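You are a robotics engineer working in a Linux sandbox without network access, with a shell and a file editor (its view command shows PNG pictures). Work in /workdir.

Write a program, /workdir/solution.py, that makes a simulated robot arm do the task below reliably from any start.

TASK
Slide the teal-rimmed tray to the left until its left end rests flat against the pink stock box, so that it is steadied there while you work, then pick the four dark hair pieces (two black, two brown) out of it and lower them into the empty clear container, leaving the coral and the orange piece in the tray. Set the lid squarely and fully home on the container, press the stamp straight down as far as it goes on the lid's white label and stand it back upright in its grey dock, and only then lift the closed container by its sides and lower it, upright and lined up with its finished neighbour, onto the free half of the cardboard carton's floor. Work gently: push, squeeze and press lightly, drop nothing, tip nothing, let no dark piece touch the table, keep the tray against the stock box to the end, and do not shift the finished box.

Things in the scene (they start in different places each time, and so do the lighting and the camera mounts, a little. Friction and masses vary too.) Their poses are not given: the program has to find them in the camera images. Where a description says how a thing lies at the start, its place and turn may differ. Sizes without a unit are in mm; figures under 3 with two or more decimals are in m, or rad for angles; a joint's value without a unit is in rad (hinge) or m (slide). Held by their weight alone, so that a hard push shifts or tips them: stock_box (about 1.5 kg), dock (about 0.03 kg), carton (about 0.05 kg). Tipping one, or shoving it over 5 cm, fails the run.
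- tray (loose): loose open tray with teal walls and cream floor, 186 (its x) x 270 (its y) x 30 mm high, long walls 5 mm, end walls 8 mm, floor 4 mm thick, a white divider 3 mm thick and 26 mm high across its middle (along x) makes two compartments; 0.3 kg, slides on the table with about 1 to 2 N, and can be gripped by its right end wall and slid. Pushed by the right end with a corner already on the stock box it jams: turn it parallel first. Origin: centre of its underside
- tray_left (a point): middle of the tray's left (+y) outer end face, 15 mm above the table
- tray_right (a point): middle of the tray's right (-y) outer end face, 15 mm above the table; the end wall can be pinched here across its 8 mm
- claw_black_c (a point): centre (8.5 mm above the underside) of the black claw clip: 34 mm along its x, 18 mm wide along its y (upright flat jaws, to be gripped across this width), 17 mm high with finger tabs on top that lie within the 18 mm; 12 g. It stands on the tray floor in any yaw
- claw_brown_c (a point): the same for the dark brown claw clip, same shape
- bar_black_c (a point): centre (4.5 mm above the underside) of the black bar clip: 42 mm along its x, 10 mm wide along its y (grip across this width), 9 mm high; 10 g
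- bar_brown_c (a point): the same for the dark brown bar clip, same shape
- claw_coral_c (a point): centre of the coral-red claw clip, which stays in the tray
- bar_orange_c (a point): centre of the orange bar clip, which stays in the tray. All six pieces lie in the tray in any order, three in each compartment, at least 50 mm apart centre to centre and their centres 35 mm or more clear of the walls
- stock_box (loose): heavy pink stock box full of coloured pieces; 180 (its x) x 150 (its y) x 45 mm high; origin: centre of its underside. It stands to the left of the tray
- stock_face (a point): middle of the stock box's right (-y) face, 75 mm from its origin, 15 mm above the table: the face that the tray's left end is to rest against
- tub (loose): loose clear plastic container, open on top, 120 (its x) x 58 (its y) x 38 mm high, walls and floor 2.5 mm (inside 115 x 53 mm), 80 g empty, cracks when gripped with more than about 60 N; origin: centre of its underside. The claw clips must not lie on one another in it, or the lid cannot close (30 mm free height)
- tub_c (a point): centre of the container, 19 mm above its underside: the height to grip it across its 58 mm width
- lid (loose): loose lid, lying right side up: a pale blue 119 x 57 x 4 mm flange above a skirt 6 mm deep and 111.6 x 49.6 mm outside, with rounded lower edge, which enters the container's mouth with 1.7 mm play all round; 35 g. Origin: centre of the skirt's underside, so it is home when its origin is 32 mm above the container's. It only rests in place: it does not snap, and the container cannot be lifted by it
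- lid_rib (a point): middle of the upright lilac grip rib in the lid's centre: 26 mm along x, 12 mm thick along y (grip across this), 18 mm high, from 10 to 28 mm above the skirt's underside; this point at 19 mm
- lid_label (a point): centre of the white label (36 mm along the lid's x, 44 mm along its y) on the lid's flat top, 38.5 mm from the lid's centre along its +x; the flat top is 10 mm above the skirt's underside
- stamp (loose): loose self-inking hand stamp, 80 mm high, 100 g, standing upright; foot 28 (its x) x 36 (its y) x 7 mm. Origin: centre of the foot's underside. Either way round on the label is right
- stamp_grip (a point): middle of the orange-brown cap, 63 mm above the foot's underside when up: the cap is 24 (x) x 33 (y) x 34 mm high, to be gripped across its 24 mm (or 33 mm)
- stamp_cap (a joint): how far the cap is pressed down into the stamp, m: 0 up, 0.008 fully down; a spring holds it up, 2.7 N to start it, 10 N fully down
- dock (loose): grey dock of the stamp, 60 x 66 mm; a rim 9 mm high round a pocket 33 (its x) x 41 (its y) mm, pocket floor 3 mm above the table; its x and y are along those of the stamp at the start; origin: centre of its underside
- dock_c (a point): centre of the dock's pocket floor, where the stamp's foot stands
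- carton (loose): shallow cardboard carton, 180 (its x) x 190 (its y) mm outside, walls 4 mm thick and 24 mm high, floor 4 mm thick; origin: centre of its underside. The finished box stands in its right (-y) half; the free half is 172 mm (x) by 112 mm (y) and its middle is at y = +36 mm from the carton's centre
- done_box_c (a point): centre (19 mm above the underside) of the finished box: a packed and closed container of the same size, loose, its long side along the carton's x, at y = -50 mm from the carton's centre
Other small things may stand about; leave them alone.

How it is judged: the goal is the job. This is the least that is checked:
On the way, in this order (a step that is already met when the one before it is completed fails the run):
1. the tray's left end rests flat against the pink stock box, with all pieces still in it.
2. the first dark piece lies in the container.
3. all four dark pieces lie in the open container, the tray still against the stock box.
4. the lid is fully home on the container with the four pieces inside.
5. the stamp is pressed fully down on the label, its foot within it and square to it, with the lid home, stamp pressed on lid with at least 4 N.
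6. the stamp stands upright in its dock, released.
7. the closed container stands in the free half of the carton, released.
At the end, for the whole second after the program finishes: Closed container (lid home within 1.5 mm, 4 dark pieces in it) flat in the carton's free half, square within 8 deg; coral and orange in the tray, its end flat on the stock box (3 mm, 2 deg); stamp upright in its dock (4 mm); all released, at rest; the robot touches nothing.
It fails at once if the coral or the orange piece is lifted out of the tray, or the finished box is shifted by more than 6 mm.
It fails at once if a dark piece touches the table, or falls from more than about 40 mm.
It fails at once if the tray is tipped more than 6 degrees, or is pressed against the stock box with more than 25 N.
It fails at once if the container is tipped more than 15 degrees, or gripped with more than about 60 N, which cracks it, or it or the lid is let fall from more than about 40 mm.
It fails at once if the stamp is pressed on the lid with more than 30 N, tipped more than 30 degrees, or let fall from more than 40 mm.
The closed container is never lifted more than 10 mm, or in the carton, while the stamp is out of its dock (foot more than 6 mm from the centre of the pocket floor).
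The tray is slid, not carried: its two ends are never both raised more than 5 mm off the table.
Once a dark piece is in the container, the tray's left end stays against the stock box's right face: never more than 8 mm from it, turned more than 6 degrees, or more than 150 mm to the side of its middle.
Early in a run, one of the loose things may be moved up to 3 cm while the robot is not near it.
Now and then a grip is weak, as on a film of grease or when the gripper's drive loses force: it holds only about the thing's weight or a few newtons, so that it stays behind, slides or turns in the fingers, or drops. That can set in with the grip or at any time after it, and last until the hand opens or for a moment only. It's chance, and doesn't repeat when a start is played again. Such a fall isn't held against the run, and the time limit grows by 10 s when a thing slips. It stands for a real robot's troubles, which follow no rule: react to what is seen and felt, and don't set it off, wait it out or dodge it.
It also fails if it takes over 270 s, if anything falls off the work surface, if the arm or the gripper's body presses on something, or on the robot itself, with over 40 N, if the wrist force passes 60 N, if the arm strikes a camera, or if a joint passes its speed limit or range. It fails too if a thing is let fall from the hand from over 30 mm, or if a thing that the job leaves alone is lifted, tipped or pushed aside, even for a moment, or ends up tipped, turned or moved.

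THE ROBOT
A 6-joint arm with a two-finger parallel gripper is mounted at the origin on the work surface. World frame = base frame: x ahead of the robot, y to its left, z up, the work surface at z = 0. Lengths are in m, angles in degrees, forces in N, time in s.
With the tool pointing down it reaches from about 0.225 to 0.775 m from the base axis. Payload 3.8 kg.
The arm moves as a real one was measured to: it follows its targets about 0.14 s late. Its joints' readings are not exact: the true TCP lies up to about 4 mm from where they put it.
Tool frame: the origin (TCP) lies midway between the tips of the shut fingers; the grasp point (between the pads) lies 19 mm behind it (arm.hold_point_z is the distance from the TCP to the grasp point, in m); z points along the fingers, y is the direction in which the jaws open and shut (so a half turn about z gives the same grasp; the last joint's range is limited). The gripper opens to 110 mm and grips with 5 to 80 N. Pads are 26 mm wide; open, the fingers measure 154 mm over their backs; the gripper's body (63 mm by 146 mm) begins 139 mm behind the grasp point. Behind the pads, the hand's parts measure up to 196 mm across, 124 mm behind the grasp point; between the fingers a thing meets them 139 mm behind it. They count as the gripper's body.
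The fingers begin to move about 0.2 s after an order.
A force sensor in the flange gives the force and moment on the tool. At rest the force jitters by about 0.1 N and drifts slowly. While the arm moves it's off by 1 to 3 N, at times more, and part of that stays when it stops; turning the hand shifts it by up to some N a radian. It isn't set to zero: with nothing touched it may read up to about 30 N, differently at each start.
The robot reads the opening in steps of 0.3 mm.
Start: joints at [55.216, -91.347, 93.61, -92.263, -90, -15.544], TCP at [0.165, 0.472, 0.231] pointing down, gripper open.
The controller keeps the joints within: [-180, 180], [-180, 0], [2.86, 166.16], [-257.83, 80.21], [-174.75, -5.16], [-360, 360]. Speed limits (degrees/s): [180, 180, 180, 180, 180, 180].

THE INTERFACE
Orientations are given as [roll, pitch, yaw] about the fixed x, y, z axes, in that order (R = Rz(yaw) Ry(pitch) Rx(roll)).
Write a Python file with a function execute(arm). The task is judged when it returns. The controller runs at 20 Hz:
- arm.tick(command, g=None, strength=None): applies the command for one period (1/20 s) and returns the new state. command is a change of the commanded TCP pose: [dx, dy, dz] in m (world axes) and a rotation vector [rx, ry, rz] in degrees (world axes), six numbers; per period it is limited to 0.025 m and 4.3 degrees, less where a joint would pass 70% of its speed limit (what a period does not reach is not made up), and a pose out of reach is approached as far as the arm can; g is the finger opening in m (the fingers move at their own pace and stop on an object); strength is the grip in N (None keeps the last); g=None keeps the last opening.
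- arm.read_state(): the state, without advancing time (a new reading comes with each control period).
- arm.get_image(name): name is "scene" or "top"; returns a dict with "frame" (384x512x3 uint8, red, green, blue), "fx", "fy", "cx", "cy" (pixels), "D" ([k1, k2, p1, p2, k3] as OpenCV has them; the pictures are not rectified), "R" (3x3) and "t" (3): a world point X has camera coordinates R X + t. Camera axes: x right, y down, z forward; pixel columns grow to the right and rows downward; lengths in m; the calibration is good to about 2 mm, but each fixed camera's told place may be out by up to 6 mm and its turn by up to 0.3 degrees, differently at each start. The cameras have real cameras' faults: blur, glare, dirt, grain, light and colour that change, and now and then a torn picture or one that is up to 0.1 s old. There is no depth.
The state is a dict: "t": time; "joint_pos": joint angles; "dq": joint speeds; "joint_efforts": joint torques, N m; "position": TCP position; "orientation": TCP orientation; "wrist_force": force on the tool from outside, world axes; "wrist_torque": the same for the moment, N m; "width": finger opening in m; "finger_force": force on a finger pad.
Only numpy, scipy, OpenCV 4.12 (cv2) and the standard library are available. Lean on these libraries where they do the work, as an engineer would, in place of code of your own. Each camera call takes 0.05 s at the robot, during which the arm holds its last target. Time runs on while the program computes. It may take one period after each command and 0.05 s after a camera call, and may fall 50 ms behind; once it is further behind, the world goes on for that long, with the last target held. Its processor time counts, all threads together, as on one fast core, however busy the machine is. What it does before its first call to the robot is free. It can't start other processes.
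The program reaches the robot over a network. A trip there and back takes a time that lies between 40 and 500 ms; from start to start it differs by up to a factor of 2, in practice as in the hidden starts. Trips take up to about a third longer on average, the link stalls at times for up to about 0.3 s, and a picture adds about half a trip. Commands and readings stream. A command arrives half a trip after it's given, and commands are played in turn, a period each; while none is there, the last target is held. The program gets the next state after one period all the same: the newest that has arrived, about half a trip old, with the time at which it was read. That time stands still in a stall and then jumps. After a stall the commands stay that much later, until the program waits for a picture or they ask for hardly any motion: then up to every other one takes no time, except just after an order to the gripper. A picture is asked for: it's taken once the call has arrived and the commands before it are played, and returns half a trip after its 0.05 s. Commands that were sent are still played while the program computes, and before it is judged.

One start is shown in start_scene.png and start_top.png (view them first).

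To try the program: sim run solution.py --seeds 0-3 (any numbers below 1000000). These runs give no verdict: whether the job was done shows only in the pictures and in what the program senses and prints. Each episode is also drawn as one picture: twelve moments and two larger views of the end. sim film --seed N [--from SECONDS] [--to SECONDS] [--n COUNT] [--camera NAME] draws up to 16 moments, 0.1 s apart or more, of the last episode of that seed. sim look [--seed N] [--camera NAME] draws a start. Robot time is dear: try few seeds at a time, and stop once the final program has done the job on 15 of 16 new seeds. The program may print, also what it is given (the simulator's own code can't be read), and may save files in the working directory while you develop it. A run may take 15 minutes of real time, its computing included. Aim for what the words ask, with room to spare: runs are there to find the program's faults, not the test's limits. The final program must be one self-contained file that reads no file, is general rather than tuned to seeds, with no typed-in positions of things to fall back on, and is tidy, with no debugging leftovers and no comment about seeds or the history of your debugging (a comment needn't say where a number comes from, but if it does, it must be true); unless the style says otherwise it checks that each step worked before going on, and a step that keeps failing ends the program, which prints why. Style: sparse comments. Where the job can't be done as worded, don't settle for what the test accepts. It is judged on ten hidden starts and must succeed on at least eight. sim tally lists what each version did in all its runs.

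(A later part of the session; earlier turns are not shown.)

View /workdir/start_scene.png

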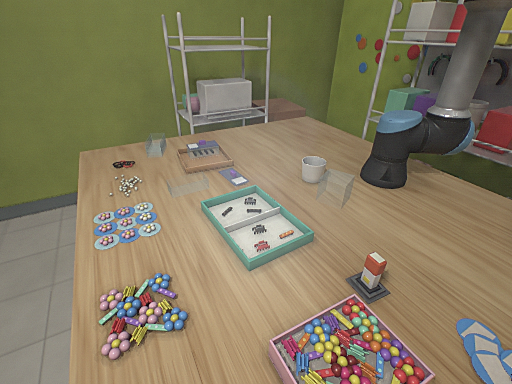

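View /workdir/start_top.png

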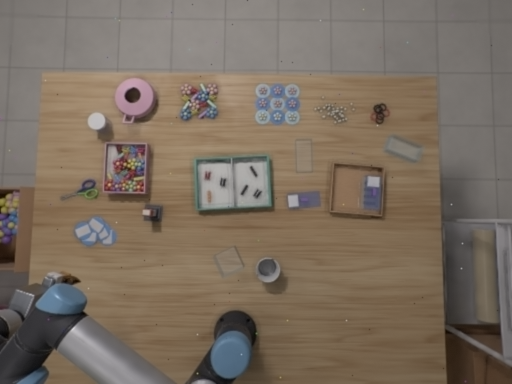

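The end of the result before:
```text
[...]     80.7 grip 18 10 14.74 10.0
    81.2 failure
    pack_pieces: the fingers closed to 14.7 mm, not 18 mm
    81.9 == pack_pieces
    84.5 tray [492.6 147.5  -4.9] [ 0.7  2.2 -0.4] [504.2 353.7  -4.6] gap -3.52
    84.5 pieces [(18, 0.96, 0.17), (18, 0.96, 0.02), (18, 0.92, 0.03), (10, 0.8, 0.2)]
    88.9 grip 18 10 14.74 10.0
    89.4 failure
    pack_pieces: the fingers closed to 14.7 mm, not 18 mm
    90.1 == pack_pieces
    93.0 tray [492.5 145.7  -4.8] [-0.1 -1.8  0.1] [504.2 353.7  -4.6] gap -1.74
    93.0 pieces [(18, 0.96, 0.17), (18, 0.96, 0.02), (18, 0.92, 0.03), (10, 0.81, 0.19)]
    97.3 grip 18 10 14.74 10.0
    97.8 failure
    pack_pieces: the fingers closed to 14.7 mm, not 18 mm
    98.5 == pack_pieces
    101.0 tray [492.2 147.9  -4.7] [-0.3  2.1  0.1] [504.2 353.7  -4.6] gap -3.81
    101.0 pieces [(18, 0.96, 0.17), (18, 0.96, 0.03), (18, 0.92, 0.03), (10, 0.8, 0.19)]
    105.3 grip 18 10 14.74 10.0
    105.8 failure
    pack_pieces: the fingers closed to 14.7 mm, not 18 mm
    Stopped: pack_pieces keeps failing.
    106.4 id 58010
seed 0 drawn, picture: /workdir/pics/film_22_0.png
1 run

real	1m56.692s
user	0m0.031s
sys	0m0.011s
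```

View /workdir/pics/film_22_0.png

```bash
cd /workdir; python3 -c "import matplotlib; print(matplotlib.__version__)"; cat > dev/tr.py <<'E'
import sys,pickle,numpy as np
T,V=pickle.load(open(f'dev/r{sys.argv[1]}.pkl','rb'))
a=[float(x) for x in sys.argv[3:]]
for t0,t1 in zip(a[::2],a[1::2]):
    R=T[(T[:,0]>t0)&(T[:,0]<t1)];f0=R[:3,8:11].mean(0)
    for r in R[::int(sys.argv[2])]: print('%.2f cz%.1f p %.1f %.1f %.1f F %.1f %.1f %.1f w%.1f ff%.1f'%(r[0],r[3],*r[5:8],*(r[8:11]-f0),*r[11:13]))
    print()
E
cat > dev/vw.py <<'E'
import sys,pickle,numpy as np,cv2
T,V=pickle.load(open(f'dev/r{sys.argv[1]}.pkl','rb'));print([round(t,1) for t,_ in V])
F=[cv2.resize(np.clip(V[int(k)][1]['frame'][90:270,110:430,::-1],0,255).astype('u1'),None,fx=3,fy=3,interpolation=cv2.INTER_CUBIC) for k in sys.argv[2:]]
cv2.imwrite('dev/a.png',np.vstack([np.hstack(F[k:k+2]) for k in range(0,len(F),2)]))
E
python3 dev/tr.py 58010 3 8.5 17 42.8 47; python3 dev/vw.py 58010 1 2 3 4 5 6
```

View /workdir/dev/a.png

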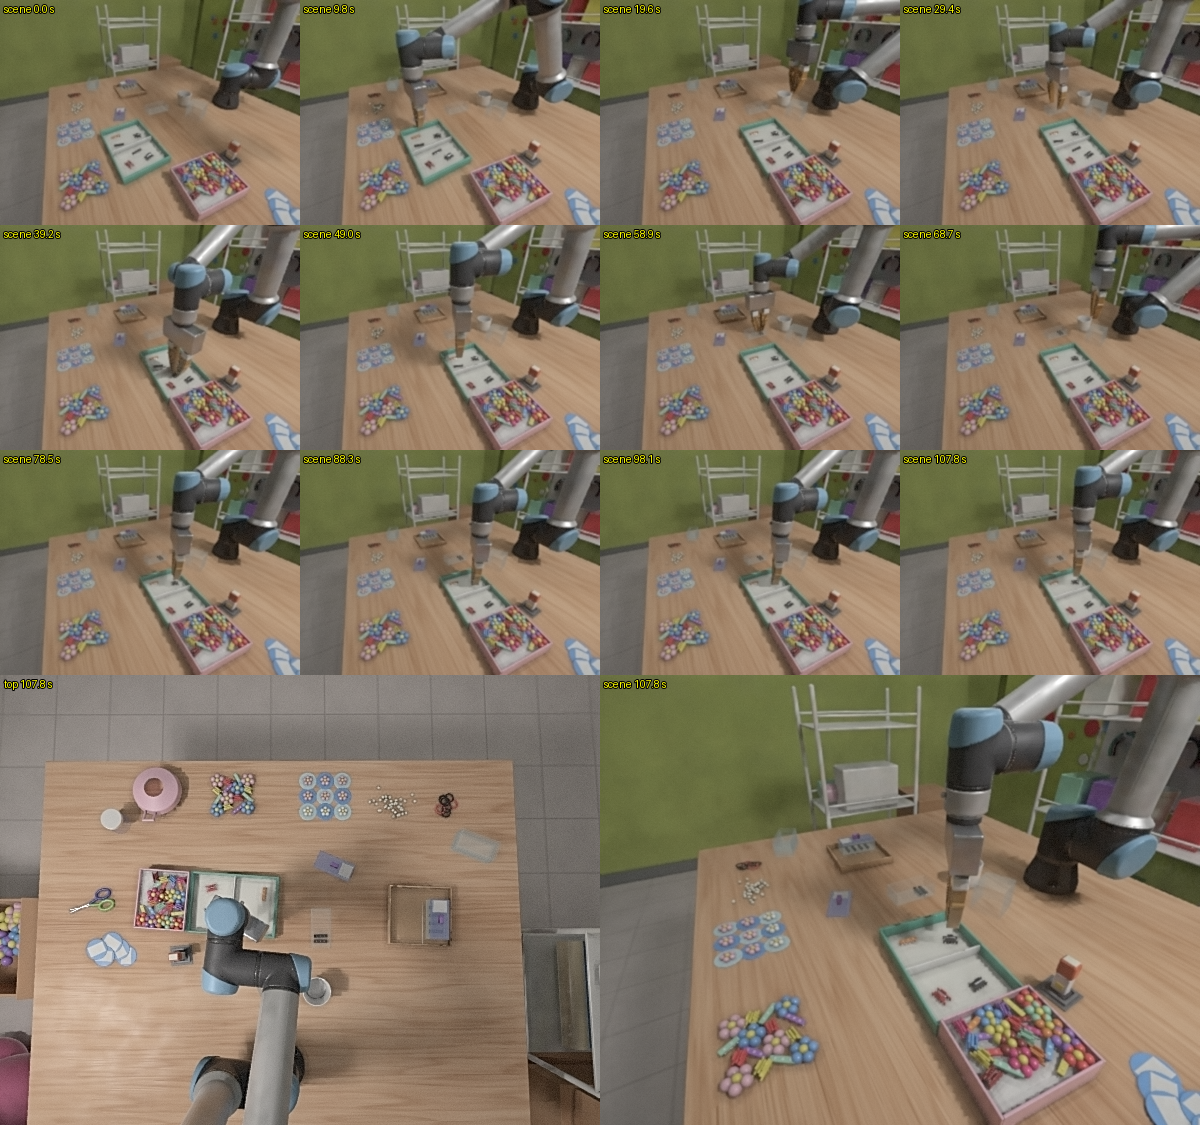

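```text
8.54 cz21.4 p 643.9 -50.6 27.4 F 0.1 0.5 0.2 w33.8 ff0.0
8.70 cz19.4 p 643.9 -50.6 23.1 F -0.1 0.1 0.2 w33.8 ff0.0
8.85 cz19.0 p 643.9 -50.6 20.4 F -0.2 0.4 -0.1 w33.8 ff0.0
9.00 cz19.0 p 643.9 -50.6 19.2 F -0.3 0.1 0.2 w33.8 ff0.0
9.15 cz19.0 p 643.9 -50.6 19.0 F -0.4 -0.1 0.2 w33.8 ff0.0
9.29 cz19.0 p 643.9 -50.7 19.0 F -0.1 -0.0 0.0 w33.8 ff0.0
9.44 cz19.0 p 643.9 -50.6 19.0 F -0.9 -0.6 0.9 w7.4 ff5.1
9.60 cz19.0 p 643.9 -50.6 19.0 F -0.5 0.0 0.3 w7.4 ff5.0
9.74 cz19.0 p 643.9 -50.6 19.0 F -1.1 0.2 0.3 w5.7 ff30.0
9.90 cz19.5 p 643.9 -50.6 19.0 F -0.6 0.3 0.1 w5.7 ff30.0
10.04 cz19.5 p 643.8 -50.6 19.1 F -0.7 -0.0 -1.6 w5.7 ff30.0
10.19 cz19.5 p 643.5 -50.5 19.3 F 0.2 0.2 -1.5 w5.7 ff30.0
10.34 cz19.5 p 642.5 -50.2 19.3 F 0.3 -0.4 -1.9 w5.7 ff30.0
10.50 cz19.5 p 640.4 -49.5 19.3 F 0.6 0.2 -1.6 w5.7 ff30.0
10.65 cz19.5 p 637.5 -48.5 19.3 F 1.0 -0.3 -1.5 w5.7 ff30.0
10.80 cz19.5 p 633.7 -47.2 19.3 F 0.4 -0.4 -1.9 w5.7 ff30.0
10.95 cz19.5 p 629.1 -45.6 19.3 F 1.0 -0.2 -2.2 w5.7 ff30.0
11.10 cz19.5 p 623.7 -43.7 19.4 F 0.6 -1.0 -2.2 w5.7 ff30.0
11.25 cz19.5 p 617.6 -41.6 19.4 F 0.5 -0.2 -1.9 w5.7 ff30.0
11.40 cz19.5 p 610.8 -39.3 19.4 F 0.6 -0.5 -1.8 w5.7 ff30.0
11.55 cz19.5 p 603.5 -36.7 19.4 F 0.9 0.1 -2.0 w5.7 ff30.0
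11.70 cz19.5 p 595.7 -34.0 19.4 F 0.7 -0.7 -2.1 w5.7 ff30.0
11.85 cz19.5 p 587.5 -31.2 19.4 F 0.4 -0.8 -1.8 w5.7 ff30.0
11.99 cz19.5 p 579.4 -28.4 19.4 F 0.8 -0.4 -2.0 w5.7 ff30.0
12.15 cz19.5 p 570.3 -25.2 19.4 F 1.3 -0.6 -2.2 w5.7 ff30.0
12.30 cz19.5 p 561.5 -22.1 19.4 F 0.3 -0.1 -2.3 w5.7 ff30.0
12.44 cz19.5 p 553.1 -19.2 19.4 F 0.3 0.2 -1.8 w5.7 ff30.0
12.60 cz19.5 p 543.9 -16.0 19.4 F 1.2 -0.2 -1.7 w5.7 ff30.0
12.75 cz19.5 p 535.4 -13.0 19.4 F 0.0 -0.7 -1.4 w5.7 ff30.0
12.89 cz19.5 p 527.6 -10.2 19.4 F 0.4 -1.0 -2.0 w5.7 ff30.0
13.05 cz19.5 p 519.4 -7.3 19.4 F 0.8 -0.9 -1.9 w5.7 ff30.0
13.20 cz19.5 p 512.0 -4.8 19.4 F 0.6 -0.7 -1.6 w5.7 ff30.0
13.35 cz19.5 p 505.3 -2.4 19.4 F 0.7 -0.8 -1.6 w5.7 ff30.0
13.50 cz19.5 p 499.1 -0.2 19.4 F 0.5 -0.5 -2.0 w5.7 ff30.0
13.64 cz19.5 p 494.0 1.6 19.4 F 0.5 -1.4 -2.6 w5.7 ff30.0
13.79 cz19.5 p 489.3 3.3 19.4 F 0.3 -1.1 -1.9 w5.7 ff30.0
13.95 cz19.5 p 485.2 4.7 19.4 F -0.3 -0.6 -1.8 w5.7 ff30.0
14.09 cz19.5 p 482.4 5.7 19.4 F 0.3 -0.8 -2.0 w5.7 ff30.0
14.24 cz19.5 p 480.3 6.5 19.4 F 0.5 -0.8 -1.7 w5.7 ff30.0
14.39 cz19.5 p 479.1 6.9 19.4 F 0.5 -0.9 -2.0 w5.7 ff30.0
15.14 cz19.5 p 478.8 7.0 19.4 F 0.6 -0.9 -2.2 w5.7 ff30.0
15.53 cz19.5 p 478.8 7.0 19.4 F 0.5 -1.2 -2.2 w5.7 ff30.0
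15.68 cz19.5 p 478.8 7.0 19.4 F 0.9 -1.4 -1.7 w5.7 ff30.0
15.82 cz19.5 p 478.8 7.2 19.4 F 0.3 -1.4 -1.8 w5.7 ff30.0
15.97 cz19.5 p 478.8 7.7 19.4 F 0.0 -0.7 -2.0 w5.7 ff30.0
16.12 cz19.5 p 478.8 8.1 19.4 F 0.4 -1.1 -2.3 w5.7 ff30.0
16.27 cz19.5 p 478.8 8.3 19.4 F -0.4 -2.9 -1.8 w5.7 ff30.0
16.40 cz19.5 p 478.9 8.7 19.4 F -0.8 -3.2 -2.1 w5.7 ff30.0
16.57 cz19.5 p 479.0 9.0 19.4 F -0.1 -4.0 -2.2 w5.7 ff30.0
16.72 cz19.5 p 479.0 9.3 19.4 F -0.2 -3.7 -1.9 w5.7 ff30.0
16.88 cz19.5 p 478.9 9.1 19.4 F 0.4 -0.1 -2.2 w6.0 ff20.0

42.84 cz56.0 p 406.2 -69.2 56.1 F 0.5 -0.3 0.7 w5.7 ff10.0
42.99 cz56.0 p 396.4 -98.2 56.0 F 1.0 0.2 0.4 w5.7 ff10.0
43.14 cz56.0 p 389.7 -117.6 56.0 F 1.2 -0.2 0.3 w5.7 ff10.0
43.28 cz56.0 p 386.9 -125.7 56.0 F 1.5 -0.6 0.6 w5.7 ff10.0
43.44 cz55.9 p 386.3 -127.2 56.0 F 1.6 0.2 0.0 w5.7 ff10.0
43.59 cz54.0 p 386.3 -127.3 55.9 F 1.4 0.5 -0.0 w5.7 ff10.0
43.74 cz49.9 p 386.3 -127.4 55.0 F 1.3 0.2 0.8 w5.7 ff10.0
43.88 cz44.2 p 386.3 -127.4 52.4 F 2.0 -0.5 0.6 w5.7 ff10.0
44.04 cz39.7 p 386.2 -127.3 47.7 F 1.7 -0.7 0.5 w5.7 ff10.0
44.18 cz32.4 p 386.4 -127.4 45.2 F 1.9 -0.0 0.9 w5.7 ff10.0
44.34 cz25.1 p 386.3 -127.4 38.8 F 0.8 -0.1 0.3 w5.7 ff10.0
44.49 cz18.5 p 386.3 -127.4 31.7 F 2.0 -0.1 0.6 w5.7 ff10.0
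44.64 cz13.3 p 386.3 -127.4 24.5 F 1.8 -0.6 0.7 w5.7 ff10.0
44.79 cz9.9 p 386.3 -127.3 18.1 F 1.8 -0.4 0.5 w5.7 ff10.0
44.94 cz8.8 p 386.3 -127.3 13.1 F 2.0 -0.1 0.1 w5.7 ff10.0
45.09 cz8.8 p 386.2 -127.3 10.0 F 1.6 -0.7 0.3 w5.7 ff10.0
45.24 cz8.8 p 386.4 -127.4 9.0 F 1.1 -0.4 4.0 w6.0 ff10.0
45.35 cz8.5 p 386.4 -127.4 9.0 F 1.0 -0.1 4.4 w6.0 ff10.0
45.54 cz8.0 p 386.5 -127.4 8.9 F 1.0 0.0 5.3 w6.0 ff10.0
45.68 cz8.8 p 386.5 -127.5 8.6 F -0.1 0.6 8.4 w6.4 ff10.0
45.84 cz8.8 p 386.8 -127.6 8.9 F 3.2 0.0 10.9 w2.0 ff7.8
45.98 cz8.8 p 387.0 -127.7 9.3 F 3.1 -0.1 8.0 w3.4 ff3.9
46.14 cz8.8 p 386.9 -127.7 9.3 F 2.8 0.2 7.9 w13.1 ff3.7
46.29 cz13.3 p 386.9 -127.7 9.3 F 3.1 -0.0 7.8 w13.4 ff3.7
46.44 cz25.1 p 386.6 -127.6 10.6 F 2.2 -0.2 2.5 w13.4 ff1.4
46.59 cz39.7 p 386.2 -127.3 17.8 F 2.1 -0.4 0.5 w13.4 ff0.0
46.74 cz51.5 p 386.3 -127.4 30.7 F 1.0 -0.5 0.2 w13.4 ff0.0
46.89 cz56.0 p 386.4 -127.4 44.3 F 1.5 0.2 0.9 w13.4 ff0.0

[0, 7.1, 20.1, 34.1, 47.5, 60.2, 67.9, 76.1, 84.5, 93.0, 101.0]
Traceback (most recent call last):
  File "<string>", line 1, in <module>
    import matplotlib; print(matplotlib.__version__)
    ^^^^^^^^^^^^^^^^^
ModuleNotFoundError: No module named 'matplotlib'
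```

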